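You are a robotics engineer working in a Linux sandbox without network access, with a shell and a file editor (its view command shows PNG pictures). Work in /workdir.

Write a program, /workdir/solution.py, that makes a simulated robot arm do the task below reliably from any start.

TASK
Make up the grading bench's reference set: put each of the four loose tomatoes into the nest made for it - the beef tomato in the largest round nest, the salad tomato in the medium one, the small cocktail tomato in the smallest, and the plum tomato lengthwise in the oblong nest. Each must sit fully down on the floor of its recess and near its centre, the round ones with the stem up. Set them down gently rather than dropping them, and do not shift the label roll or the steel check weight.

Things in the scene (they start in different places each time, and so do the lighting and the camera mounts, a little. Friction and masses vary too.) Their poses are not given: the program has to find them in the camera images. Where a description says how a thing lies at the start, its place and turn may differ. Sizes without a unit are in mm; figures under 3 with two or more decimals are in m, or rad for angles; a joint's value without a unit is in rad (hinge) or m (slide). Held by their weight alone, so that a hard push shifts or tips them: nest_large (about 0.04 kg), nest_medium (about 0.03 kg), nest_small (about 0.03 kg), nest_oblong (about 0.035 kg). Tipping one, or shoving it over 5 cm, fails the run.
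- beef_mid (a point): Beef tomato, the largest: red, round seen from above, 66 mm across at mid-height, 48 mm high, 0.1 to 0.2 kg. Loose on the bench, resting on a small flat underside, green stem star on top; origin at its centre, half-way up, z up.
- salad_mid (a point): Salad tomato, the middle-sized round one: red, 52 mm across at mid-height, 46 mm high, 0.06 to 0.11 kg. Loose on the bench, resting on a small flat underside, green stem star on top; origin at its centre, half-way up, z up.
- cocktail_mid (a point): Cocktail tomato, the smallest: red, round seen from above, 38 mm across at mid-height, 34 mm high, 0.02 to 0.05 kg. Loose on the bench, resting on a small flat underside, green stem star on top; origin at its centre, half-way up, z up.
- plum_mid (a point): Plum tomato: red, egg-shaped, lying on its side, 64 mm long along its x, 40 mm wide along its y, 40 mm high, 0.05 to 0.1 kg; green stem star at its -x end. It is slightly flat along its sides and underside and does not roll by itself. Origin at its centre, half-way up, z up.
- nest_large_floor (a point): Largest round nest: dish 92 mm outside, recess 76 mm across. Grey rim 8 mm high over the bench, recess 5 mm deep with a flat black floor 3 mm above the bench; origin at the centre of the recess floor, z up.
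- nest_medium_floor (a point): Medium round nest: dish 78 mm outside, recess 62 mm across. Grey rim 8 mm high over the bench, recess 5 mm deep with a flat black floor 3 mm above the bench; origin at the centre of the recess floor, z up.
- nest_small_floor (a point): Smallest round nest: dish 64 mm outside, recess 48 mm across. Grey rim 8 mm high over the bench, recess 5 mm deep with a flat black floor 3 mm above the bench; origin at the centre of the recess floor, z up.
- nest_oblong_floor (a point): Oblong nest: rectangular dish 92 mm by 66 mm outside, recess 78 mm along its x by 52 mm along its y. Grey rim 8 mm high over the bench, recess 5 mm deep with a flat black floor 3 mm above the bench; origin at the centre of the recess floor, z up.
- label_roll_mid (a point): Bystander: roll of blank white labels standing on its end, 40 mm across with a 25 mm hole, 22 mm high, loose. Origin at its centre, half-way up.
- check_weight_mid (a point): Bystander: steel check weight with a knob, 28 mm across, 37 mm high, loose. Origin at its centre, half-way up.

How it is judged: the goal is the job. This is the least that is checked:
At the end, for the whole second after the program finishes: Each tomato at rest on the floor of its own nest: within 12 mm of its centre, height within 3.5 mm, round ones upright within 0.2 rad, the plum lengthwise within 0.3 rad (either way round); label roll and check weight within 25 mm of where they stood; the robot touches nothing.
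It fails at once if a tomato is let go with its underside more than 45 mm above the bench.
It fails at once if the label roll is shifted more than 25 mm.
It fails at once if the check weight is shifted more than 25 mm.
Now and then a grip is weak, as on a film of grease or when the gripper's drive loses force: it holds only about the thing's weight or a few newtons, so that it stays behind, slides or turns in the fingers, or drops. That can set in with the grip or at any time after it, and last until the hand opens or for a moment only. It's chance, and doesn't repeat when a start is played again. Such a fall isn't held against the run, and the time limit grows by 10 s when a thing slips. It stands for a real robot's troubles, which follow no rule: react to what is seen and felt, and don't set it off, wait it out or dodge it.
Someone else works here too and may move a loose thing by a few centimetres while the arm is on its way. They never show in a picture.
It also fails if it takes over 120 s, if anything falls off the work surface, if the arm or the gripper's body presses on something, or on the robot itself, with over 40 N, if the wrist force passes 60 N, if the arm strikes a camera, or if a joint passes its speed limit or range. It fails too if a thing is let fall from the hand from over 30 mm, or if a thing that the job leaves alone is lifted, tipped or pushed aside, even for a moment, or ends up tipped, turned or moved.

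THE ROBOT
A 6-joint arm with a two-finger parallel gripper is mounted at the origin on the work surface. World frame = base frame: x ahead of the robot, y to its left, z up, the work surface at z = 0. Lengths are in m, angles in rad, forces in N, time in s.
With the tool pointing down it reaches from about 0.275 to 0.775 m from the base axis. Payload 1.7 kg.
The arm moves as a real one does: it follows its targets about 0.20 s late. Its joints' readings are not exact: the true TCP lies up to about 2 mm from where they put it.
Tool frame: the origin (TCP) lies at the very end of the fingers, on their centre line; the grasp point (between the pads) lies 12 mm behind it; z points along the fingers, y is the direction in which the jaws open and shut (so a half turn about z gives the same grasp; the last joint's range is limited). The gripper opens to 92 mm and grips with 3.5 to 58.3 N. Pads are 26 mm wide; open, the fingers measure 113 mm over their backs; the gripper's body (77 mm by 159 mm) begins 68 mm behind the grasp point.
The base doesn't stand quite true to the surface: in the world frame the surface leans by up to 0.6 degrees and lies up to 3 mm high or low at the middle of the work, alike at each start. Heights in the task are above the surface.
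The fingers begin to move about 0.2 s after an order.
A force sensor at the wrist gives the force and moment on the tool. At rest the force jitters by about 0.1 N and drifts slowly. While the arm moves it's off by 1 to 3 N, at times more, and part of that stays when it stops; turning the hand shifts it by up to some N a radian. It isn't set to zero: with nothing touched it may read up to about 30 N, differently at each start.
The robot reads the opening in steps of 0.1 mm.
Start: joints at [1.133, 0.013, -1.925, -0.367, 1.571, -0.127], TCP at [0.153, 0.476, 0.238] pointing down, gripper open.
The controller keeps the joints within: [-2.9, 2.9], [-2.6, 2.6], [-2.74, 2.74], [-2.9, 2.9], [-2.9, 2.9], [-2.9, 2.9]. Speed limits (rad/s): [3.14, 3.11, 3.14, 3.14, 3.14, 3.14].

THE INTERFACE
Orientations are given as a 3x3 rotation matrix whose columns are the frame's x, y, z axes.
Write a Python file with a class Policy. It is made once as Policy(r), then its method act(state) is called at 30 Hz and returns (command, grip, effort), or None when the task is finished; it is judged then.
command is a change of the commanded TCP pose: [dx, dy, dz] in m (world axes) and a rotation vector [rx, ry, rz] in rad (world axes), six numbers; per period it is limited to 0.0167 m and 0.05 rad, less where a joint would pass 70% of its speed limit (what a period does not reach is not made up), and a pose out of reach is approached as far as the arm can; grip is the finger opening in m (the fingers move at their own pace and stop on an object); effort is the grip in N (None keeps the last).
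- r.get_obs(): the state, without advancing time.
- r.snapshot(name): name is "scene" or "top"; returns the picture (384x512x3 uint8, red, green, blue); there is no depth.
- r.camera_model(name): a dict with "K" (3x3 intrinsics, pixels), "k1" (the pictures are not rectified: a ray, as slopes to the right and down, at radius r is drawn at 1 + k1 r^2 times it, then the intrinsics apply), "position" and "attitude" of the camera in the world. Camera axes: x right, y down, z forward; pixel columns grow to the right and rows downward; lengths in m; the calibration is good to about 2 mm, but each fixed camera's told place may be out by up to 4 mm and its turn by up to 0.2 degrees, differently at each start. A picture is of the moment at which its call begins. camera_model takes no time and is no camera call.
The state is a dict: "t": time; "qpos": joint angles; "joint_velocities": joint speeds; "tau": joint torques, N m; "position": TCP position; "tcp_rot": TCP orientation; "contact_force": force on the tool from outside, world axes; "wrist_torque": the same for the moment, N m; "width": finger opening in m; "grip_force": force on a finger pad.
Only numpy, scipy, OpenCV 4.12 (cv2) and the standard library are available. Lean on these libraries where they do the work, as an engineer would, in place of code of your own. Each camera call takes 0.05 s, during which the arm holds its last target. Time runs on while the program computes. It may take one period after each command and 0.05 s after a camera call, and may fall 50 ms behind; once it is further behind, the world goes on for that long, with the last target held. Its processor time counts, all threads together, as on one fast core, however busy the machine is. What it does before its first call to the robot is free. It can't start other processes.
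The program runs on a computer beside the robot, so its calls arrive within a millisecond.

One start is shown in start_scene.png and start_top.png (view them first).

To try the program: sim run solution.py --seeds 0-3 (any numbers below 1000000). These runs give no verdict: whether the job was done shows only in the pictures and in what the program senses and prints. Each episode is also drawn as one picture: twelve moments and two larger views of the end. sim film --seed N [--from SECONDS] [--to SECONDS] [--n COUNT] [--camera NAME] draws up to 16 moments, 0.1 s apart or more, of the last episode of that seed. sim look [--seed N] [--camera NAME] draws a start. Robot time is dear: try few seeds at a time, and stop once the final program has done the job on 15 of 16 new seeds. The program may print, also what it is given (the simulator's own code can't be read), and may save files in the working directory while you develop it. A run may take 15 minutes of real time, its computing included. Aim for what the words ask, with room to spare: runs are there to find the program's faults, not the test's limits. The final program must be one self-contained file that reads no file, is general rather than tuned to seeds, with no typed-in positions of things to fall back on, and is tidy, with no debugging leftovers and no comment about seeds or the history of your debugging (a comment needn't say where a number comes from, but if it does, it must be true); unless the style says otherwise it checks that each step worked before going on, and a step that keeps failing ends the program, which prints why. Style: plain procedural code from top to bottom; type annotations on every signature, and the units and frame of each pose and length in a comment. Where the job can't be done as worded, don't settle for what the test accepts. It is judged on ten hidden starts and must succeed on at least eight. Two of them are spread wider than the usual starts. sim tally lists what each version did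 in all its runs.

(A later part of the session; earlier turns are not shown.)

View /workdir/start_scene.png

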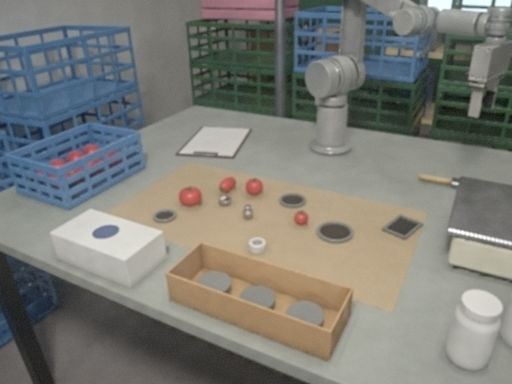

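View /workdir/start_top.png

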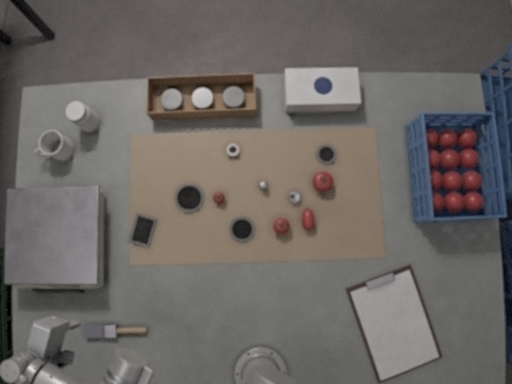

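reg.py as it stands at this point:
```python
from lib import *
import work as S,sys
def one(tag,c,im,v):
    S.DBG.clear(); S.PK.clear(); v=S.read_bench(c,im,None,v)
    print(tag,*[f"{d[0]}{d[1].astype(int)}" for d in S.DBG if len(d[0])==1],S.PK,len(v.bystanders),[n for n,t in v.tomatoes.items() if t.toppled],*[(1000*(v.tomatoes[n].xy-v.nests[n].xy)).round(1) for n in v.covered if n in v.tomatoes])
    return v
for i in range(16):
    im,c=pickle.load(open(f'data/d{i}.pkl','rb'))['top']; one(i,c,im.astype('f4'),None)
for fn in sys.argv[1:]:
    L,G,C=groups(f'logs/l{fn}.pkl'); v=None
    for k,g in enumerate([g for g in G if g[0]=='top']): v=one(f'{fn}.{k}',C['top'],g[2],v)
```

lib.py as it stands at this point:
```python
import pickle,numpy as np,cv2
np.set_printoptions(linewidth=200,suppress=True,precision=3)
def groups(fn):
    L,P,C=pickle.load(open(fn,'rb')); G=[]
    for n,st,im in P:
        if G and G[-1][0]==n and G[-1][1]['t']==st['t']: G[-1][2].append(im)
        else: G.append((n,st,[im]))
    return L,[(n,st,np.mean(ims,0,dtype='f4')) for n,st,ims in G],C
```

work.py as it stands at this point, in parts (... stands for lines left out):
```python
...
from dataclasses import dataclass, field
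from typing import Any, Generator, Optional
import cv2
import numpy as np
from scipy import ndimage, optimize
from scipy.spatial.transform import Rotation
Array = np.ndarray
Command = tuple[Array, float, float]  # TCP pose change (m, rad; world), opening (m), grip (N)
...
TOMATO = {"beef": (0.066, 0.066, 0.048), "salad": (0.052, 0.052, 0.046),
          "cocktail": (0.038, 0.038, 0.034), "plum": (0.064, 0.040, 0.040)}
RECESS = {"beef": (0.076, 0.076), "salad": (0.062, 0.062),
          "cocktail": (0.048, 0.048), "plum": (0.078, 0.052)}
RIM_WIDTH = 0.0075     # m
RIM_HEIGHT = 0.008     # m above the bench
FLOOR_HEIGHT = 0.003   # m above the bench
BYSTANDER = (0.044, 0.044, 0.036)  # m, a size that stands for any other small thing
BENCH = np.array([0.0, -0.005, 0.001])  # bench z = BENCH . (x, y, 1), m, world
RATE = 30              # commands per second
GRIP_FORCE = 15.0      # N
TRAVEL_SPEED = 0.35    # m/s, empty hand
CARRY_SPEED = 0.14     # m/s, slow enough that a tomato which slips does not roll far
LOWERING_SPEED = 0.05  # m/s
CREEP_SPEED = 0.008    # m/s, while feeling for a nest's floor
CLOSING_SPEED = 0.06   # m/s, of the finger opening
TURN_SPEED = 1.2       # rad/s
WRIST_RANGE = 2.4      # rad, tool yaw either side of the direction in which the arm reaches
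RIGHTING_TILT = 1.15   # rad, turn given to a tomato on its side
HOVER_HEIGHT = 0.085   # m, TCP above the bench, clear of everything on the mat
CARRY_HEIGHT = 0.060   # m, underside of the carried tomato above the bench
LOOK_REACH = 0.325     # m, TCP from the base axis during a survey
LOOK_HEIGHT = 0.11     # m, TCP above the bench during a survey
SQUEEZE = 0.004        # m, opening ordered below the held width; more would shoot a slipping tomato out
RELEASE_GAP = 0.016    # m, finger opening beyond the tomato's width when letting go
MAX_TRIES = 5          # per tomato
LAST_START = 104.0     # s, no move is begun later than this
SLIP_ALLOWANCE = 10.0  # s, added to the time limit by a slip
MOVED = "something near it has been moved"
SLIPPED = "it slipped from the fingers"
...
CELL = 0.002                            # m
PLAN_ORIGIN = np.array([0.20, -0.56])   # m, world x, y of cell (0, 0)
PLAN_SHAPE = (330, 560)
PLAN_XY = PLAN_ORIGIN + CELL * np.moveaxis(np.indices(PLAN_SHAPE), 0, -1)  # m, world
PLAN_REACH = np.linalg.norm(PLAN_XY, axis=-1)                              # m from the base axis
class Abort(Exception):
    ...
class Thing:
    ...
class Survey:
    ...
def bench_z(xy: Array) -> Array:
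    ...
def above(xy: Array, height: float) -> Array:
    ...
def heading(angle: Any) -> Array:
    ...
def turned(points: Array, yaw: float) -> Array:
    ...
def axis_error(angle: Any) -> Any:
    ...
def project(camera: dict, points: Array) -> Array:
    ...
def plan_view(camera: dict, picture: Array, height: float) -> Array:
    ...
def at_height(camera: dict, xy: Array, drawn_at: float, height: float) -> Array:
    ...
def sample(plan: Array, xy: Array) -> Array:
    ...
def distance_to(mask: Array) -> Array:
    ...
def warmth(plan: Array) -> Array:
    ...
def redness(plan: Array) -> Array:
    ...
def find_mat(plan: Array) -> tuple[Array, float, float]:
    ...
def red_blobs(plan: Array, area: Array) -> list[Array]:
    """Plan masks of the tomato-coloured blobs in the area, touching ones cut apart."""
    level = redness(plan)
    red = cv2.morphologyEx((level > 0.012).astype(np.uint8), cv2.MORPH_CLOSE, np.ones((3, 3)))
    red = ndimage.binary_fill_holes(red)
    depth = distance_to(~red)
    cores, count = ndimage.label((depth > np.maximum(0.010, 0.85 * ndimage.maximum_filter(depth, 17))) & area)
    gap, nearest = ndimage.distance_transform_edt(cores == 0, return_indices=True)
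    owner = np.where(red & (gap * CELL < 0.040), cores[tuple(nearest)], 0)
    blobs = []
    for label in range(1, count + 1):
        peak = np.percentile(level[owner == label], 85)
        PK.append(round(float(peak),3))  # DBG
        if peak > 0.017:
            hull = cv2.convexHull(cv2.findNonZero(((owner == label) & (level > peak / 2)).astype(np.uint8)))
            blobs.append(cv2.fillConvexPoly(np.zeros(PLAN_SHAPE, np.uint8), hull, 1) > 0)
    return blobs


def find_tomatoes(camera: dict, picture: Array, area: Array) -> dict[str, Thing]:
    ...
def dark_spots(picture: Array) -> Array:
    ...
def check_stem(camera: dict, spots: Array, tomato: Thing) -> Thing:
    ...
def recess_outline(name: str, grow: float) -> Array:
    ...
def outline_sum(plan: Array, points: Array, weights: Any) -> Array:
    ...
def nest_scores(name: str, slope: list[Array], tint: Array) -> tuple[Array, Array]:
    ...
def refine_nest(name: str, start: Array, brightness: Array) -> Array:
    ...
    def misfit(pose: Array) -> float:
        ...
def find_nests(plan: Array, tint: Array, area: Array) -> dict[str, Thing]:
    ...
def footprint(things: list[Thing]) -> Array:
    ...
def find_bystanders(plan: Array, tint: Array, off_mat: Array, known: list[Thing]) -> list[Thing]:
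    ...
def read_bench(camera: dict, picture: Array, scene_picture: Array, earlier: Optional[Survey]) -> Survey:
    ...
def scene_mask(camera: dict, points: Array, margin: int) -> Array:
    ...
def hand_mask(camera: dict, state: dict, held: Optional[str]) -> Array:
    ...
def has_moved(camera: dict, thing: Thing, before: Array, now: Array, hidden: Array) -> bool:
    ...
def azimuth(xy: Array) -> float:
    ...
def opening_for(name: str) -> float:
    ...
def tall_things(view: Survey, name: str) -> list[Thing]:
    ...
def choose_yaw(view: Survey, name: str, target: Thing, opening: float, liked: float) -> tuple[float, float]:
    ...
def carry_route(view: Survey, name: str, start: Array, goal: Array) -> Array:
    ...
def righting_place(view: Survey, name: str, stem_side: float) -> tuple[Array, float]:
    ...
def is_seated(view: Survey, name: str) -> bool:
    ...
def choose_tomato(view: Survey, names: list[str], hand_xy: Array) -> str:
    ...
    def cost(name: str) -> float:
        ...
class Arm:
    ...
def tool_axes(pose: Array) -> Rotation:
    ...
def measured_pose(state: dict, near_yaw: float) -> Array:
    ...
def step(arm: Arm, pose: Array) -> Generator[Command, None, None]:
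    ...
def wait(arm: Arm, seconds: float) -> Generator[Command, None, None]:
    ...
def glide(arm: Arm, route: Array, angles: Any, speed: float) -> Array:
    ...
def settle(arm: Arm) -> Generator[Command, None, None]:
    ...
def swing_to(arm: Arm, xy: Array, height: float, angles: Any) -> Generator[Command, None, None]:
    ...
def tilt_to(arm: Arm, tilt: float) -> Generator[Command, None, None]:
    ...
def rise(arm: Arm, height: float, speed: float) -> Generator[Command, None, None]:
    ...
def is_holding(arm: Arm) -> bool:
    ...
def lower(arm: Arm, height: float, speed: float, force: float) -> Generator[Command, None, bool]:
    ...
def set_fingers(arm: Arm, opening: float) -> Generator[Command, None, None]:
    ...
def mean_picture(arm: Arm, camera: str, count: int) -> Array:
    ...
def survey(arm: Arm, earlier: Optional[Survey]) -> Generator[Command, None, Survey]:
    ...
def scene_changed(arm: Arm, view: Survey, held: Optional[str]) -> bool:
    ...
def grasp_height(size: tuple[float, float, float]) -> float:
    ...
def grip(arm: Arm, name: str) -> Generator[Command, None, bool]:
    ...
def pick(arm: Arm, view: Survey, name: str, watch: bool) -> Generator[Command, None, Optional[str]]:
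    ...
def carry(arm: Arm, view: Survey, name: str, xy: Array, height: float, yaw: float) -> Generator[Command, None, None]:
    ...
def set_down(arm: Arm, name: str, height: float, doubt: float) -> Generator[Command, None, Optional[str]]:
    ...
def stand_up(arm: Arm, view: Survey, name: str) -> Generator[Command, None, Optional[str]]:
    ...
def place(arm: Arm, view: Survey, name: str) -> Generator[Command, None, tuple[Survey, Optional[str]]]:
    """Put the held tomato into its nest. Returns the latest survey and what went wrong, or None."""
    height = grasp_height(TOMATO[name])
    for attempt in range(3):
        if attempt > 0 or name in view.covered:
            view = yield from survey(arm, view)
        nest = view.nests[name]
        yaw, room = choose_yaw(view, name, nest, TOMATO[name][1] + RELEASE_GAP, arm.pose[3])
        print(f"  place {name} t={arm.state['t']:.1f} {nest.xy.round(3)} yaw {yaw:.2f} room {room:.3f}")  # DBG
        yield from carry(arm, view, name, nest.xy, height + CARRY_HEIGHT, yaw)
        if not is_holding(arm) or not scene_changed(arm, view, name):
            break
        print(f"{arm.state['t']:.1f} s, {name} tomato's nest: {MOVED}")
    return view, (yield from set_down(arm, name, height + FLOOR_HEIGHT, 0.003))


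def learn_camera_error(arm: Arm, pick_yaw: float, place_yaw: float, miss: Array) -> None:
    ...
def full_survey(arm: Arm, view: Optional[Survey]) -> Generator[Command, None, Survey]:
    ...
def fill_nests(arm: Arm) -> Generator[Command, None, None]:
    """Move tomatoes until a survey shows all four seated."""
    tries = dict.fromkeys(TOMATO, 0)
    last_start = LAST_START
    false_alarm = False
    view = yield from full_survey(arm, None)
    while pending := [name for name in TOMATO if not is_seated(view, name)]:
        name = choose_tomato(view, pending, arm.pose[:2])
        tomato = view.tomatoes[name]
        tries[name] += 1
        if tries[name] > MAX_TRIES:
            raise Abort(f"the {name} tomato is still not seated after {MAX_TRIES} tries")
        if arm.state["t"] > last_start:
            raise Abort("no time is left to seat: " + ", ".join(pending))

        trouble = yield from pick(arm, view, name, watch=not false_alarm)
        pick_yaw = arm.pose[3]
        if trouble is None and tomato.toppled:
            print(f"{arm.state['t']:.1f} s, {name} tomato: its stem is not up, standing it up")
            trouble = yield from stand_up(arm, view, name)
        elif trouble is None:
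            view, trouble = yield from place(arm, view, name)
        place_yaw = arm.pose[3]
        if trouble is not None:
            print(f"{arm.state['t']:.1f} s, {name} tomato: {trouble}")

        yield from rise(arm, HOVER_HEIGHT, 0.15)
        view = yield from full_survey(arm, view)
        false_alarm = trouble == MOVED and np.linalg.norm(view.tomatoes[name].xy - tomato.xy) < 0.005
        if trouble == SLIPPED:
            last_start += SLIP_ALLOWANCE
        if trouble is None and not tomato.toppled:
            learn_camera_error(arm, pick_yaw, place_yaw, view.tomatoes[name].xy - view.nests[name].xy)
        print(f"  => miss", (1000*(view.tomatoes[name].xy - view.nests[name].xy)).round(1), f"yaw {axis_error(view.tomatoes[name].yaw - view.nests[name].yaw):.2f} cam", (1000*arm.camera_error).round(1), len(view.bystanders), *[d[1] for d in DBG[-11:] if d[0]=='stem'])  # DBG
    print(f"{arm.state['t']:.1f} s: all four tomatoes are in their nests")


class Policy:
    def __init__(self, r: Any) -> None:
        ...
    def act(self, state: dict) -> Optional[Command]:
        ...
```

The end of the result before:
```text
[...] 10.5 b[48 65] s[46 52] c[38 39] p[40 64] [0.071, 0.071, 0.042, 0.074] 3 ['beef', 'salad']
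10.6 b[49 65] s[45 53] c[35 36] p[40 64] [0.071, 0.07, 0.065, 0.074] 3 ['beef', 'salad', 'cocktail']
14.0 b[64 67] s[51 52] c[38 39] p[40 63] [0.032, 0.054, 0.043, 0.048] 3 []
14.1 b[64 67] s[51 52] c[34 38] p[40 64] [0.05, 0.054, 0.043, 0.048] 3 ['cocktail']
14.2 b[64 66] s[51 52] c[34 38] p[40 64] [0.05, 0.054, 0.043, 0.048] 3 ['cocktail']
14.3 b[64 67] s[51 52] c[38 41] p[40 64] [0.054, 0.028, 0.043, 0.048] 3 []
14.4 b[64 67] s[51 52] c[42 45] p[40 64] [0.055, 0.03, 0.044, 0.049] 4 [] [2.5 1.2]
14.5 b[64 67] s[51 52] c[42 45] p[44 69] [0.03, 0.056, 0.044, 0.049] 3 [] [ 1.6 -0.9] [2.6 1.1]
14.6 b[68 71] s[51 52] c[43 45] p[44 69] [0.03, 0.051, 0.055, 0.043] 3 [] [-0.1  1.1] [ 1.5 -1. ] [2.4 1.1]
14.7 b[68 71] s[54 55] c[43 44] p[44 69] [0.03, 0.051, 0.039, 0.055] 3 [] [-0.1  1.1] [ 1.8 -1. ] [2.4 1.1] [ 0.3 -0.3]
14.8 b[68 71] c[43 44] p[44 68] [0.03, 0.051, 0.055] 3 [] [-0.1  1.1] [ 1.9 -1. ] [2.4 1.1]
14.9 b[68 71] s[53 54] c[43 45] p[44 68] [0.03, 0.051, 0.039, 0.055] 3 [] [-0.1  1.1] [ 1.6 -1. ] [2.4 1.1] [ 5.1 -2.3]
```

```bash
cd /workdir; python3 - <<'E'
s=open('work.py').read()
def rep(a,b):
    global s
    assert s.count(a)==1,(s.count(a),a); s=s.replace(a,b)
rep("(level > 0.012)","(level > 0.010)"); rep("peak > 0.017","peak > 0.014")
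rep('''            learn_camera_error(arm, pick_yaw, place_yaw, view.tomatoes[name].xy - view.nests[name].xy)
''','''            miss = view.tomatoes[name].xy - view.nests[name].xy  # m, world
            print(f"{arm.state['t']:.1f} s, {name} tomato: set down {1000 * np.linalg.norm(miss):.1f} mm off centre")
            learn_camera_error(arm, pick_yaw, place_yaw, miss)
''')
rep("yaw, room = choose_yaw(view, name, nest,","yaw, _ = choose_yaw(view, name, nest,"); rep('{nest.xy.round(3)} yaw {yaw:.2f} room {room:.3f}','{nest.xy.round(3)} yaw {yaw:.2f}')
open('work.py','w').write(s)
E
python3 reg.py 14 | cut -c1-100 | tail -14
python3 - <<'E'
from lib import *
import work as S
im,c=pickle.load(open('data/d1.pkl','rb'))['top']; im=im.astype('f4'); v=S.read_bench(c,im,None,None)
for a,b,dist in(('cocktail','beef',.052),('cocktail','salad',.045),('plum','salad',.046),('salad','beef',.059),('cocktail','plum',.039)):
    d=S.heading(v.tomatoes['plum'].yaw+np.pi/2)*-1
    src=S.project(c,S.above(v.tomatoes[a].xy,.02)); xy=v.tomatoes[b].xy+dist*d; dst=S.project(c,S.above(xy,.02))
    m=cv2.GaussianBlur(((S.redness(im)>0.012)&(np.linalg.norm(np.indices((384,512))[::-1].transpose(1,2,0)-src,axis=-1)<16)).astype('f4'),(0,0),.6)
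    M=np.float32([[1,0,dst[0]-src[0]],[0,1,dst[1]-src[1]]]); w=cv2.warpAffine(m,M,(512,384))[...,None]
    base=np.where(cv2.dilate(m,np.ones((5,5)))[...,None]>0.01,np.float32([155,138,117]),im)
    u=S.read_bench(c,base*(1-w)+cv2.warpAffine(im,M,(512,384))*w,None,None)
    print(a,b,len(u.tomatoes),[(1000*(u.tomatoes[k].xy-p)).round(1) for k,p in((a,xy),(b,v.tomatoes[b].xy)) if k in u.tomatoes])
E
grep -v '# DBG' work.py > solution.py; cat solution.py
```

```text
12 b[64 66] s[52 54] c[37 39] p[40 63] [0.041, 0.065, 0.057, 0.047] 3 []
13 b[65 66] s[51 54] c[38 40] p[40 63] [0.048, 0.052, 0.029, 0.043] 3 []
14 b[65 67] s[51 54] c[39 42] p[40 64] [0.034, 0.056, 0.063, 0.045] 3 []
15 b[64 67] s[51 52] c[38 40] p[40 64] [0.031, 0.054, 0.042, 0.048] 3 []
14.0 b[64 67] s[51 52] c[38 39] p[40 64] [0.032, 0.054, 0.042, 0.048] 3 []
14.1 b[64 67] s[51 52] c[34 38] p[40 64] [0.05, 0.054, 0.043, 0.048] 3 ['cocktail']
14.2 b[64 67] s[51 52] c[34 38] p[40 64] [0.05, 0.054, 0.042, 0.048] 3 ['cocktail']
14.3 b[64 67] s[51 52] c[38 41] p[40 64] [0.054, 0.028, 0.042, 0.048] 3 []
14.4 b[64 67] s[51 52] c[42 45] p[40 64] [0.054, 0.03, 0.043, 0.048] 4 [] [2.5 1.2]
14.5 b[64 67] s[51 52] c[42 45] p[44 70] [0.03, 0.056, 0.043, 0.049] 3 [] [2.6 1.1] [ 1.7 -0.9]
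14.6 b[68 71] s[51 52] c[43 45] p[44 69] [0.03, 0.051, 0.055, 0.043] 3 [] [2.4 1.1] [ 1.5 -1. ] [-0.
14.7 b[68 71] s[54 55] c[43 44] p[44 69] [0.03, 0.051, 0.039, 0.055] 3 [] [2.4 1.1] [ 1.8 -1. ] [-0.
14.8 b[68 71] c[43 45] p[44 68] [0.03, 0.051, 0.055] 3 [] [2.3 1. ] [ 1.9 -1. ] [-0.1  1.1]
14.9 b[68 71] s[53 54] c[43 45] p[44 68] [0.03, 0.051, 0.038, 0.055] 3 [] [2.4 1.1] [ 1.5 -1.1] [-0.
cocktail beef 4 [array([-1.1, -4.6]), array([-0.3, -1.4])]
cocktail salad 4 [array([-1.3, -4.2]), array([-0.2, -0.9])]
plum salad 4 [array([ 6.3, -4.2]), array([-0.3, -0.8])]
salad beef 4 [array([-1.3, -2.2]), array([-0.4, -0.8])]
cocktail plum 4 [array([-0.6,  0.6]), array([-0.1, -0.4])]
"""Put four tomatoes into their nests.

Each round: survey the bench with the top camera, pick one tomato, carry it to its nest and
lower it until the wrist feels the floor. The next survey checks the result. Just before the
hand goes down, the scene camera checks that nothing nearby has been moved since the survey.

Units: m, rad, N, s. Positions are in the world (base) frame unless a comment says otherwise.
A "height" is measured up from the bench, a "z" from the world origin. A "yaw" is the direction
of a thing's (or the tool's) x axis about world z. Pixels are (column, row).
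"""
from dataclasses import dataclass, field
from typing import Any, Generator, Optional

import cv2
import numpy as np
from scipy import ndimage, optimize
from scipy.spatial.transform import Rotation

Array = np.ndarray
Command = tuple[Array, float, float]  # TCP pose change (m, rad; world), opening (m), grip (N)

# Tomatoes: length, width, height (m, own frame). Nests: recess length, width (m, own frame).
TOMATO = {"beef": (0.066, 0.066, 0.048), "salad": (0.052, 0.052, 0.046),
          "cocktail": (0.038, 0.038, 0.034), "plum": (0.064, 0.040, 0.040)}
RECESS = {"beef": (0.076, 0.076), "salad": (0.062, 0.062),
          "cocktail": (0.048, 0.048), "plum": (0.078, 0.052)}
RIM_WIDTH = 0.0075     # m
RIM_HEIGHT = 0.008     # m above the bench
FLOOR_HEIGHT = 0.003   # m above the bench
BYSTANDER = (0.044, 0.044, 0.036)  # m, a size that stands for any other small thing
BENCH = np.array([0.0, -0.005, 0.001])  # bench z = BENCH . (x, y, 1), m, world

RATE = 30              # commands per second
GRIP_FORCE = 15.0      # N
TRAVEL_SPEED = 0.35    # m/s, empty hand
CARRY_SPEED = 0.14     # m/s, slow enough that a tomato which slips does not roll far
LOWERING_SPEED = 0.05  # m/s
CREEP_SPEED = 0.008    # m/s, while feeling for a nest's floor
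CLOSING_SPEED = 0.06   # m/s, of the finger opening
TURN_SPEED = 1.2       # rad/s
WRIST_RANGE = 2.4      # rad, tool yaw either side of the direction in which the arm reaches
RIGHTING_TILT = 1.15   # rad, turn given to a tomato on its side
HOVER_HEIGHT = 0.085   # m, TCP above the bench, clear of everything on the mat
CARRY_HEIGHT = 0.060   # m, underside of the carried tomato above the bench
LOOK_REACH = 0.325     # m, TCP from the base axis during a survey
LOOK_HEIGHT = 0.11     # m, TCP above the bench during a survey
SQUEEZE = 0.004        # m, opening ordered below the held width; more would shoot a slipping tomato out
RELEASE_GAP = 0.016    # m, finger opening beyond the tomato's width when letting go
MAX_TRIES = 5          # per tomato
LAST_START = 104.0     # s, no move is begun later than this
SLIP_ALLOWANCE = 10.0  # s, added to the time limit by a slip
MOVED = "something near it has been moved"
SLIPPED = "it slipped from the fingers"

# The plan view: the top picture redrawn on a world grid, rows along x and columns along y.
CELL = 0.002                            # m
PLAN_ORIGIN = np.array([0.20, -0.56])   # m, world x, y of cell (0, 0)
PLAN_SHAPE = (330, 560)
PLAN_XY = PLAN_ORIGIN + CELL * np.moveaxis(np.indices(PLAN_SHAPE), 0, -1)  # m, world
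PLAN_REACH = np.linalg.norm(PLAN_XY, axis=-1)                              # m from the base axis


class Abort(Exception):
    """The job cannot go on; the message says why."""


@dataclass
class Thing:
    xy: Array                         # m, world, centre as the top camera sees it
    yaw: float                        # rad, world, direction of the long axis
    size: tuple[float, float, float]  # m, length, width, height in its own frame
    toppled: bool = False             # a round tomato on its side; its yaw then points to its stem


@dataclass
class Survey:
    tomatoes: dict[str, Thing]
    nests: dict[str, Thing]
    covered: set[str]     # the nests that are remembered rather than seen
    bystanders: list[Thing]
    off_mat: Array        # plan view, m, distance outside the mat
    scene_picture: Array  # the scene camera's picture at the time of the survey


# ---------------------------------------------------------------- geometry

def bench_z(xy: Array) -> Array:
    """World z (m) of the bench under world points xy (m)."""
    return xy @ BENCH[:2] + BENCH[2]


def above(xy: Array, height: float) -> Array:
    """World points (m) at a height (m) above the bench over world points xy (m)."""
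    return np.concatenate([xy, np.asarray(bench_z(xy) + height)[..., None]], axis=-1)


def heading(angle: Any) -> Array:
    """Unit vectors in the world x-y plane at the given angles (rad)."""
    return np.stack([np.cos(angle), np.sin(angle)], axis=-1)


def turned(points: Array, yaw: float) -> Array:
    """Plane points (m) in a frame at yaw (rad), expressed in world axes."""
    return points @ heading(np.array([yaw, yaw + np.pi / 2]))


def axis_error(angle: Any) -> Any:
    """An angle between two undirected axes (rad), wrapped to +-pi/2."""
    return (angle + np.pi / 2) % np.pi - np.pi / 2


def project(camera: dict, points: Array) -> Array:
    """Pixels at which world points (m) are drawn."""
    rays = (points - camera["position"]) @ camera["attitude"]
    slopes = rays[..., :2] / rays[..., 2:]
    slopes = slopes * (1 + camera["k1"] * (slopes ** 2).sum(-1, keepdims=True))
    return slopes * np.diag(camera["K"])[:2] + camera["K"][:2, 2]


def plan_view(camera: dict, picture: Array, height: float) -> Array:
    """The picture on the plan grid, true to place for things at the given height (m)."""
    pixels = project(camera, above(PLAN_XY, height)).astype(np.float32)
    return np.maximum(cv2.remap(picture, pixels, None, cv2.INTER_CUBIC,
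                                borderMode=cv2.BORDER_REPLICATE), 1.0)


def at_height(camera: dict, xy: Array, drawn_at: float, height: float) -> Array:
    """World xy (m) of points at `height` (m) that show at xy in a plan view for `drawn_at` (m)."""
    eye = camera["position"]
    return eye[:2] + (xy - eye[:2]) * (eye[2] - height) / (eye[2] - drawn_at)


def sample(plan: Array, xy: Array) -> Array:
    """Values of a plan view at world points xy (m)."""
    cells = (xy.reshape(-1, 2) - PLAN_ORIGIN) / CELL
    return ndimage.map_coordinates(plan, cells.T, order=1, mode="nearest").reshape(xy.shape[:-1])


def distance_to(mask: Array) -> Array:
    """Plan view of the distance (m) to the nearest cell of the mask."""
    return CELL * cv2.distanceTransform((~mask).astype(np.uint8), cv2.DIST_L2, 5)


# ---------------------------------------------------------------- seeing

def warmth(plan: Array) -> Array:
    """Brown against grey, whatever the shade: about 0.09 on the mat, 0 on steel and rims."""
    smooth = cv2.GaussianBlur(plan, (0, 0), 0.8)
    return (smooth[..., 0] - smooth[..., 2]) / smooth.sum(-1)


def redness(plan: Array) -> Array:
    """0.025 or more on a tomato, even in glare; about 0 on the mat, on grey and on black."""
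    red, green, blue = np.moveaxis(cv2.GaussianBlur(plan, (0, 0), 0.7), -1, 0)
    return (red > green) * (red - 2 * green + blue) / (red + green + blue + 700.0)


def find_mat(plan: Array) -> tuple[Array, float, float]:
    """The mat's cells in the plan view, the warmth of the bare bench and that of the mat."""
    warm = warmth(plan)
    bench_level, mat_level = np.percentile(warm[(PLAN_REACH > 0.3) & (PLAN_REACH < 0.8)], [15, 70])
    brown = (warm > (bench_level + mat_level) / 2) & (redness(plan) < 0.012)
    labels, _ = ndimage.label(cv2.morphologyEx(brown.astype(np.uint8), cv2.MORPH_OPEN, np.ones((9, 9))))
    largest = labels == 1 + np.argmax(np.bincount(labels.ravel(), minlength=2)[1:])
    corners = cv2.boxPoints(cv2.minAreaRect(cv2.findNonZero(largest.astype(np.uint8))))
    mat = cv2.fillConvexPoly(np.zeros(PLAN_SHAPE, np.uint8), np.round(corners).astype(np.int32), 1)
    return mat > 0, float(bench_level), float(mat_level)


def red_blobs(plan: Array, area: Array) -> list[Array]:
    """Plan masks of the tomato-coloured blobs in the area, touching ones cut apart."""
    level = redness(plan)
    red = cv2.morphologyEx((level > 0.010).astype(np.uint8), cv2.MORPH_CLOSE, np.ones((3, 3)))
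    red = ndimage.binary_fill_holes(red)
    depth = distance_to(~red)
    cores, count = ndimage.label((depth > np.maximum(0.010, 0.85 * ndimage.maximum_filter(depth, 17))) & area)
    gap, nearest = ndimage.distance_transform_edt(cores == 0, return_indices=True)
    owner = np.where(red & (gap * CELL < 0.040), cores[tuple(nearest)], 0)
    blobs = []
    for label in range(1, count + 1):
        peak = np.percentile(level[owner == label], 85)
        if peak > 0.014:
            hull = cv2.convexHull(cv2.findNonZero(((owner == label) & (level > peak / 2)).astype(np.uint8)))
            blobs.append(cv2.fillConvexPoly(np.zeros(PLAN_SHAPE, np.uint8), hull, 1) > 0)
    return blobs


def find_tomatoes(camera: dict, picture: Array, area: Array) -> dict[str, Thing]:
    """The tomatoes in the area (a plan mask), told apart by their outlines."""
    drawn_at = 0.022  # m, about the height of every tomato's centre
    plan = plan_view(camera, picture, drawn_at)
    blobs = red_blobs(plan, area)
    shapes = [np.linalg.eigh(np.cov(PLAN_XY[blob].T)) for blob in blobs]
    misfit = np.array([[np.linalg.norm(4 * np.sqrt(spread[::-1]) - size[:2]) for spread, _ in shapes]
                       for size in TOMATO.values()])  # m
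    tomatoes = {}
    for row, column in zip(*optimize.linear_sum_assignment(misfit ** 2)):
        if misfit[row, column] < 0.022:
            name, long_axis = list(TOMATO)[row], shapes[column][1][:, 1]
            xy = at_height(camera, PLAN_XY[blobs[column]].mean(0), drawn_at, TOMATO[name][2] / 2)
            tomatoes[name] = Thing(xy, float(np.arctan2(long_axis[1], long_axis[0])), TOMATO[name])
    return tomatoes


def dark_spots(picture: Array) -> Array:
    """For every pixel, how much the red channel dips there in all directions, as at a stem."""
    level = np.log(picture[..., 0] + 10.0)
    rows, columns, mixed = (ndimage.gaussian_filter(level, 1.0, order=order) for order in ((2, 0), (0, 2), (1, 1)))
    return (rows + columns) / 2 - np.hypot((rows - columns) / 2, mixed)


def check_stem(camera: dict, spots: Array, tomato: Thing) -> Thing:
    """The round tomato unchanged if its stem shows on top, otherwise marked as toppled."""
    _, width, height = tomato.size
    angles = np.linspace(0, 2 * np.pi, 48, endpoint=False)
    crown = above(tomato.xy + np.concatenate([share * height * heading(angles) for share in (0.03, 0.09, 0.15)]), height)
    if ndimage.map_coordinates(spots, project(camera, crown).T[::-1], order=1).max() > 0.003:
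        return tomato
    xy = at_height(camera, tomato.xy, height / 2, width / 2)
    ring = above(xy + (height / 2 + 0.0015) * heading(angles), width / 2)
    stem = np.argmax(ndimage.map_coordinates(spots, project(camera, ring).T[::-1], order=1))
    return Thing(xy, float(angles[stem]), (width, width, width), toppled=True)


def recess_outline(name: str, grow: float) -> Array:
    """Points (m, nest frame) around a nest's recess, `grow` (m) outside its edge."""
    half = np.array(RECESS[name]) / 2
    if name != "plum":
        return (half + grow) * heading(np.linspace(0, 2 * np.pi, 72, endpoint=False))
    along, across = np.linspace(-0.9, 0.9, 21) * half[0], np.linspace(-0.85, 0.85, 15) * half[1]
    return np.array([(x, side * (half[1] + grow)) for side in (-1, 1) for x in along]
                    + [(side * (half[0] + grow), y) for side in (-1, 1) for y in across])


def outline_sum(plan: Array, points: Array, weights: Any) -> Array:
    """For every cell, the weighted sum of the plan view over points (m, world axes) around it."""
    kernel = np.zeros((57, 57), np.float32)
    np.add.at(kernel, tuple(np.round(points / CELL + 28).astype(int).T), weights)
    return cv2.filter2D(plan, -1, kernel)


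def nest_scores(name: str, slope: list[Array], tint: Array) -> tuple[Array, Array]:
    """Plan views of how well the empty nest fits at each cell, and at which yaw (rad, world).

    A nest brightens outward all round its recess and has a grey rim.
    """
    edge, rim = recess_outline(name, -0.001), recess_outline(name, 0.005)
    outward = (rim - edge) / 0.006 / len(edge)
    yaws = np.arange(0, np.pi, np.pi / 15) if name == "plum" else np.zeros(1)
    scores = np.array([sum(outline_sum(slope[axis], turned(edge, yaw), turned(outward, yaw)[:, axis])
                           for axis in (0, 1)) - outline_sum(tint, turned(rim, yaw), 0.5 / len(rim))
                       for yaw in yaws])
    return scores.max(0), yaws[scores.argmax(0)]


def refine_nest(name: str, start: Array, brightness: Array) -> Array:
    """Fit a nest's pose (x, y in m, yaw in rad, world) to the edge of its recess."""
    floor, rim = recess_outline(name, -0.0035), recess_outline(name, 0.0025)

    def misfit(pose: Array) -> float:
        return float(np.mean(sample(brightness, pose[:2] + turned(floor, pose[2]))
                             - sample(brightness, pose[:2] + turned(rim, pose[2]))))

    simplex = start + np.vstack([np.zeros(3), np.diag([0.002, 0.002, 0.08])])
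    return optimize.minimize(misfit, start, method="Nelder-Mead",
                             options={"initial_simplex": simplex, "maxfev": 70}).x


def find_nests(plan: Array, tint: Array, area: Array) -> dict[str, Thing]:
    """The empty nests in the area (a plan mask); the clearest one claims its place first."""
    brightness = np.log(cv2.GaussianBlur(plan[..., 1:].mean(-1), (0, 0), 0.6) + 30.0)
    gradient = np.gradient(brightness)
< truncated lines 292-515 >
...ts straight down."""
    return Rotation.from_euler("ZYX", [pose[3], pose[4], np.pi])


def measured_pose(state: dict, near_yaw: float) -> Array:
    """The pose, as in Arm, that the robot reads, with its yaw within pi of near_yaw (rad, world)."""
    yaw, tilt, _ = Rotation.from_matrix(state["tcp_rot"]).as_euler("ZYX")
    return np.append(state["position"], [near_yaw + (yaw - near_yaw + np.pi) % (2 * np.pi) - np.pi, tilt])


def step(arm: Arm, pose: Array) -> Generator[Command, None, None]:
    """Command a pose, as in Arm, for one period."""
    change = np.append(pose[:3] - arm.pose[:3], (tool_axes(pose) * tool_axes(arm.pose).inv()).as_rotvec())
    arm.pose = pose
    yield change, arm.opening, GRIP_FORCE


def wait(arm: Arm, seconds: float) -> Generator[Command, None, None]:
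    """Hold the commanded pose."""
    for _ in range(round(seconds * RATE)):
        yield from step(arm, arm.pose)


def glide(arm: Arm, route: Array, angles: Any, speed: float) -> Array:
    """One pose per period along a route of world points (m), turning to angles = yaw, tilt (rad).

    The speed (m/s) is the cruising speed; the motion starts and ends softly.
    """
    route = np.vstack([arm.pose[:3], route])
    distance = np.append(0, np.cumsum(np.linalg.norm(np.diff(route, axis=0), axis=1) + 1e-9))
    turn = angles - arm.pose[3:]
    periods = int(RATE * max(distance[-1] / speed, np.linalg.norm(turn) / TURN_SPEED)) + 1
    pace = np.convolve(np.ones(periods), np.ones(5 + int(20 * speed)))
    share = np.cumsum(pace) / pace.sum()
    return np.column_stack([np.interp(share * distance[-1], distance, axis) for axis in route.T]
                           + [arm.pose[3:] + np.outer(share, turn)])


def settle(arm: Arm) -> Generator[Command, None, None]:
    """Wait for the arm to arrive, and make up for any motion that the controller cut short."""
    goal = arm.pose
    for _ in range(3):
        yield from wait(arm, 0.3)
        for _ in range(RATE):
            if np.abs(arm.state["joint_velocities"]).max() < 0.02:
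                break
            yield from step(arm, goal)
        reached = measured_pose(arm.state, goal[3])
        if np.linalg.norm((goal - reached)[:3]) < 0.005 and np.linalg.norm((goal - reached)[3:]) < 0.025:
            return
        arm.pose = reached
        for pose in glide(arm, goal[:3], goal[3:], 0.1):
            yield from step(arm, pose)
    raise Abort(f"the arm cannot reach {goal[:3].round(3)}")


def swing_to(arm: Arm, xy: Array, height: float, angles: Any) -> Generator[Command, None, None]:
    """Take the TCP on an arc about the base to world xy (m), a height (m) and yaw, tilt (rad)."""
    reach = np.linspace(np.linalg.norm(arm.pose[:2]), np.linalg.norm(xy), 30)
    angle = np.linspace(azimuth(arm.pose), azimuth(xy), 30)
    z = arm.pose[2] + (above(xy, height)[2] - arm.pose[2]) * np.linspace(0, 1, 30) ** 3  # sinks late
    for pose in glide(arm, np.column_stack([reach[:, None] * heading(angle), z]), angles, TRAVEL_SPEED):
        yield from step(arm, pose)
    yield from settle(arm)


def tilt_to(arm: Arm, tilt: float) -> Generator[Command, None, None]:
    """Turn the hand on the spot to a tilt (rad, about tool y)."""
    for pose in glide(arm, arm.pose[:3], (arm.pose[3], tilt), CARRY_SPEED):
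        yield from step(arm, pose)
    yield from settle(arm)


def rise(arm: Arm, height: float, speed: float) -> Generator[Command, None, None]:
    """Take the TCP straight up to a height (m) above the bench, at a speed in m/s."""
    for pose in glide(arm, above(arm.pose[:2], height), arm.pose[3:], speed):
        yield from step(arm, pose)


def is_holding(arm: Arm) -> bool:
    """Whether something keeps the fingers from closing to their ordered opening."""
    return arm.state["width"] > arm.opening + SQUEEZE / 4


def lower(arm: Arm, height: float, speed: float, force: float) -> Generator[Command, None, bool]:
    """Lower the TCP to a height (m) above the bench at a speed (m/s); True if it got there.

    It stops on meeting the force (N) or on losing what it holds. The arm
    runs behind its target, so the target is then put back above where the arm is.
    """
    unloaded, holding = arm.state["contact_force"][2], is_holding(arm)
    poses = glide(arm, above(arm.pose[:2], height), arm.pose[3:], speed)
    for pose in [*poses, *[poses[-1]] * round(0.3 * RATE)]:
        yield from step(arm, pose)
        if arm.state["contact_force"][2] - unloaded > force or (holding and not is_holding(arm)):
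            safe_z = arm.state["position"][2] + (0.0007 if speed <= CREEP_SPEED else 0.012)
            for _ in range(round(0.3 * RATE)):
                yield from step(arm, arm.pose + [0, 0, min(safe_z - arm.pose[2], 0.012), 0, 0])
            return False
    return True


def set_fingers(arm: Arm, opening: float) -> Generator[Command, None, None]:
    """Order a finger opening (m) and wait until the fingers have stopped."""
    arm.opening = opening
    yield from wait(arm, 0.3)
    for _ in range(20):
        before = arm.state["width"]
        yield from wait(arm, 0.1)
        if abs(arm.state["width"] - before) < 0.0003:
            return


# ---------------------------------------------------------------- the job

def mean_picture(arm: Arm, camera: str, count: int) -> Array:
    """The mean of several pictures from a camera."""
    return np.mean([arm.robot.snapshot(camera) for _ in range(count)], axis=0, dtype=np.float32)


def survey(arm: Arm, earlier: Optional[Survey]) -> Generator[Command, None, Survey]:
    """Draw the hand back out of the cameras' way, unless it is still at its start, and look."""
    if earlier is not None:
        angle = float(np.clip(azimuth(arm.pose), -0.6, 0.6))
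        yield from swing_to(arm, LOOK_REACH * heading(angle), LOOK_HEIGHT, (angle, 0.0))
    top, scene = mean_picture(arm, "top", 4), mean_picture(arm, "scene", 2)
    return read_bench(arm.robot.camera_model("top"), top, scene, earlier)


def scene_changed(arm: Arm, view: Survey, held: Optional[str]) -> bool:
    """Whether anything near the hand has been moved since the survey."""
    camera, now = arm.robot.camera_model("scene"), mean_picture(arm, "scene", 2)
    hidden = hand_mask(camera, arm.state, held)
    things = [*tall_things(view, held), *view.nests.values()]
    return any([has_moved(camera, thing, view.scene_picture, now, hidden) for thing in things
                if np.linalg.norm(thing.xy - arm.pose[:2]) < 0.13])


def grasp_height(size: tuple[float, float, float]) -> float:
    """TCP height (m) over the underside of a tomato of this size (m): on its middle, clear of rims."""
    return max(size[2] / 2 - 0.012, 0.010)


def grip(arm: Arm, name: str) -> Generator[Command, None, bool]:
    """Close the fingers gently on the tomato; True if they hold it firmly, else open them again."""
    length, width, _ = TOMATO[name]
    wide = arm.opening
    for opening in np.arange(wide, width - SQUEEZE, -CLOSING_SPEED / RATE):
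        arm.opening = float(opening)
        yield from wait(arm, 1 / RATE)
    yield from set_fingers(arm, 0.6 * width)
    if 0.7 * width < arm.state["width"] < length + 0.006 and arm.state["grip_force"] > GRIP_FORCE / 2:
        arm.opening = arm.state["width"] - SQUEEZE
        return True
    yield from set_fingers(arm, wide)
    return False


def pick(arm: Arm, view: Survey, name: str, watch: bool) -> Generator[Command, None, Optional[str]]:
    """Grasp the tomato and lift it to carrying height. Returns what went wrong, or None."""
    tomato = view.tomatoes[name]
    liked_yaw = azimuth(tomato.xy + view.nests[name].xy)
    for opening in opening_for(name) - np.array([0.0, 0.006, 0.012]):
        yaw, room = choose_yaw(view, name, tomato, opening, liked_yaw)
        if room > 0.008:
            break
    if room <= 0.0:
        raise Abort(f"there is no room for the fingers beside the {name} tomato")
    arm.opening = float(opening)
    yield from swing_to(arm, tomato.xy - arm.camera_error, HOVER_HEIGHT, (yaw, 0.0))
    if watch and scene_changed(arm, view, None):
        return MOVED
    nested = any(np.linalg.norm(nest.xy - tomato.xy) < nest.size[1] / 2 + 0.01 for nest in view.nests.values())
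    if not (yield from lower(arm, grasp_height(tomato.size) + nested * FLOOR_HEIGHT, LOWERING_SPEED, 4.0)):
        return "the fingers struck something"
    if not (yield from grip(arm, name)) and not (yield from grip(arm, name)):
        return "the fingers got no firm hold"
    yield from rise(arm, grasp_height(tomato.size) + CARRY_HEIGHT, 0.08)
    yield from wait(arm, 0.15)
    return None if is_holding(arm) else SLIPPED


def carry(arm: Arm, view: Survey, name: str, xy: Array, height: float, yaw: float) -> Generator[Command, None, None]:
    """Carry the held tomato to world xy (m) at a TCP height (m), turning to a yaw (rad, world).

    It stops early if the tomato is lost.
    """
    route = carry_route(view, name, arm.pose[:2], xy - arm.camera_error)
    for pose in glide(arm, above(route, height), (yaw, 0.0), CARRY_SPEED):
        if not is_holding(arm):
            break
        yield from step(arm, pose)
    yield from settle(arm)


def set_down(arm: Arm, name: str, height: float, doubt: float) -> Generator[Command, None, Optional[str]]:
    """Lower the held tomato until it lands, and let go. Returns what went wrong, or None.

    It is expected to land with the TCP at a height (m) above the bench, give or take doubt (m).
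    """
    if is_holding(arm):
        yield from lower(arm, height + doubt + 0.002, LOWERING_SPEED, 4.0)
    if is_holding(arm):
        yield from lower(arm, height - doubt, CREEP_SPEED, 1.0)
    if not is_holding(arm):
        return SLIPPED
    yield from set_fingers(arm, TOMATO[name][1] + RELEASE_GAP)
    return None


def stand_up(arm: Arm, view: Survey, name: str) -> Generator[Command, None, Optional[str]]:
    """Release the held, toppled tomato tilted so far that it rolls back onto its underside.

    Returns what went wrong, or None.
    """
    tomato = view.tomatoes[name]
    stem_side = float(np.sign(np.cos(tomato.yaw - arm.pose[3])))
    xy, yaw = righting_place(view, name, stem_side)
    yield from carry(arm, view, name, xy, grasp_height(tomato.size) + CARRY_HEIGHT, yaw)
    if not is_holding(arm):
        return SLIPPED
    yield from tilt_to(arm, -stem_side * RIGHTING_TILT)
    trouble = yield from set_down(arm, name, tomato.size[2] / 2 - 0.005, 0.007)
    yield from rise(arm, HOVER_HEIGHT, 0.15)
    yield from tilt_to(arm, 0.0)
    return trouble


def place(arm: Arm, view: Survey, name: str) -> Generator[Command, None, tuple[Survey, Optional[str]]]:
    """Put the held tomato into its nest. Returns the latest survey and what went wrong, or None."""
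    height = grasp_height(TOMATO[name])
    for attempt in range(3):
        if attempt > 0 or name in view.covered:
            view = yield from survey(arm, view)
        nest = view.nests[name]
        yaw, _ = choose_yaw(view, name, nest, TOMATO[name][1] + RELEASE_GAP, arm.pose[3])
        yield from carry(arm, view, name, nest.xy, height + CARRY_HEIGHT, yaw)
        if not is_holding(arm) or not scene_changed(arm, view, name):
            break
        print(f"{arm.state['t']:.1f} s, {name} tomato's nest: {MOVED}")
    return view, (yield from set_down(arm, name, height + FLOOR_HEIGHT, 0.003))


def learn_camera_error(arm: Arm, pick_yaw: float, place_yaw: float, miss: Array) -> None:
    """Kalman update of the camera error from how far (m, world) a tomato ended off its nest.

    The yaws (rad, world) are the tool's at the grasp and at the release: along tool x the
    tomato keeps its offset in the hand, across it the fingers centre the tomato.
    """
    if np.linalg.norm(miss) < 0.012:
        effect = np.eye(2) - np.outer(heading(place_yaw), heading(pick_yaw))
        spread = effect @ arm.camera_doubt @ effect.T + 0.002 ** 2 * np.eye(2)
        gain = arm.camera_doubt @ effect.T @ np.linalg.inv(spread)
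        arm.camera_error = arm.camera_error + gain @ miss
        arm.camera_doubt = (np.eye(2) - gain @ effect) @ arm.camera_doubt


def full_survey(arm: Arm, view: Optional[Survey]) -> Generator[Command, None, Survey]:
    """A survey, following on the given one, that has all four tomatoes and nests."""
    for _ in range(3):
        view = yield from survey(arm, view)
        missing = ([f"the {name} tomato" for name in TOMATO if name not in view.tomatoes]
                   + [f"the {name} tomato's nest" for name in TOMATO if name not in view.nests])
        if not missing:
            return view
    raise Abort("cannot see " + ", ".join(missing))


def fill_nests(arm: Arm) -> Generator[Command, None, None]:
    """Move tomatoes until a survey shows all four seated."""
    tries = dict.fromkeys(TOMATO, 0)
    last_start = LAST_START
    false_alarm = False
    view = yield from full_survey(arm, None)
    while pending := [name for name in TOMATO if not is_seated(view, name)]:
        name = choose_tomato(view, pending, arm.pose[:2])
        tomato = view.tomatoes[name]
        tries[name] += 1
        if tries[name] > MAX_TRIES:
            raise Abort(f"the {name} tomato is still not seated after {MAX_TRIES} tries")
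        if arm.state["t"] > last_start:
            raise Abort("no time is left to seat: " + ", ".join(pending))

        trouble = yield from pick(arm, view, name, watch=not false_alarm)
        pick_yaw = arm.pose[3]
        if trouble is None and tomato.toppled:
            print(f"{arm.state['t']:.1f} s, {name} tomato: its stem is not up, standing it up")
            trouble = yield from stand_up(arm, view, name)
        elif trouble is None:
            view, trouble = yield from place(arm, view, name)
        place_yaw = arm.pose[3]
        if trouble is not None:
            print(f"{arm.state['t']:.1f} s, {name} tomato: {trouble}")

        yield from rise(arm, HOVER_HEIGHT, 0.15)
        view = yield from full_survey(arm, view)
        false_alarm = trouble == MOVED and np.linalg.norm(view.tomatoes[name].xy - tomato.xy) < 0.005
        if trouble == SLIPPED:
            last_start += SLIP_ALLOWANCE
        if trouble is None and not tomato.toppled:
            miss = view.tomatoes[name].xy - view.nests[name].xy  # m, world
            print(f"{arm.state['t']:.1f} s, {name} tomato: set down {1000 * np.linalg.norm(miss):.1f} mm off centre")
            learn_camera_error(arm, pick_yaw, place_yaw, miss)
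    print(f"{arm.state['t']:.1f} s: all four tomatoes are in their nests")


class Policy:
    def __init__(self, r: Any) -> None:
        state = r.get_obs()
        self.arm = Arm(r, state, measured_pose(state, azimuth(state["position"])), state["width"])
        self.commands = fill_nests(self.arm)

    def act(self, state: dict) -> Optional[Command]:
        self.arm.state = state
        try:
            return next(self.commands, None)
        except Abort as reason:
            print(f"Stopped: {reason}")
            return None
```

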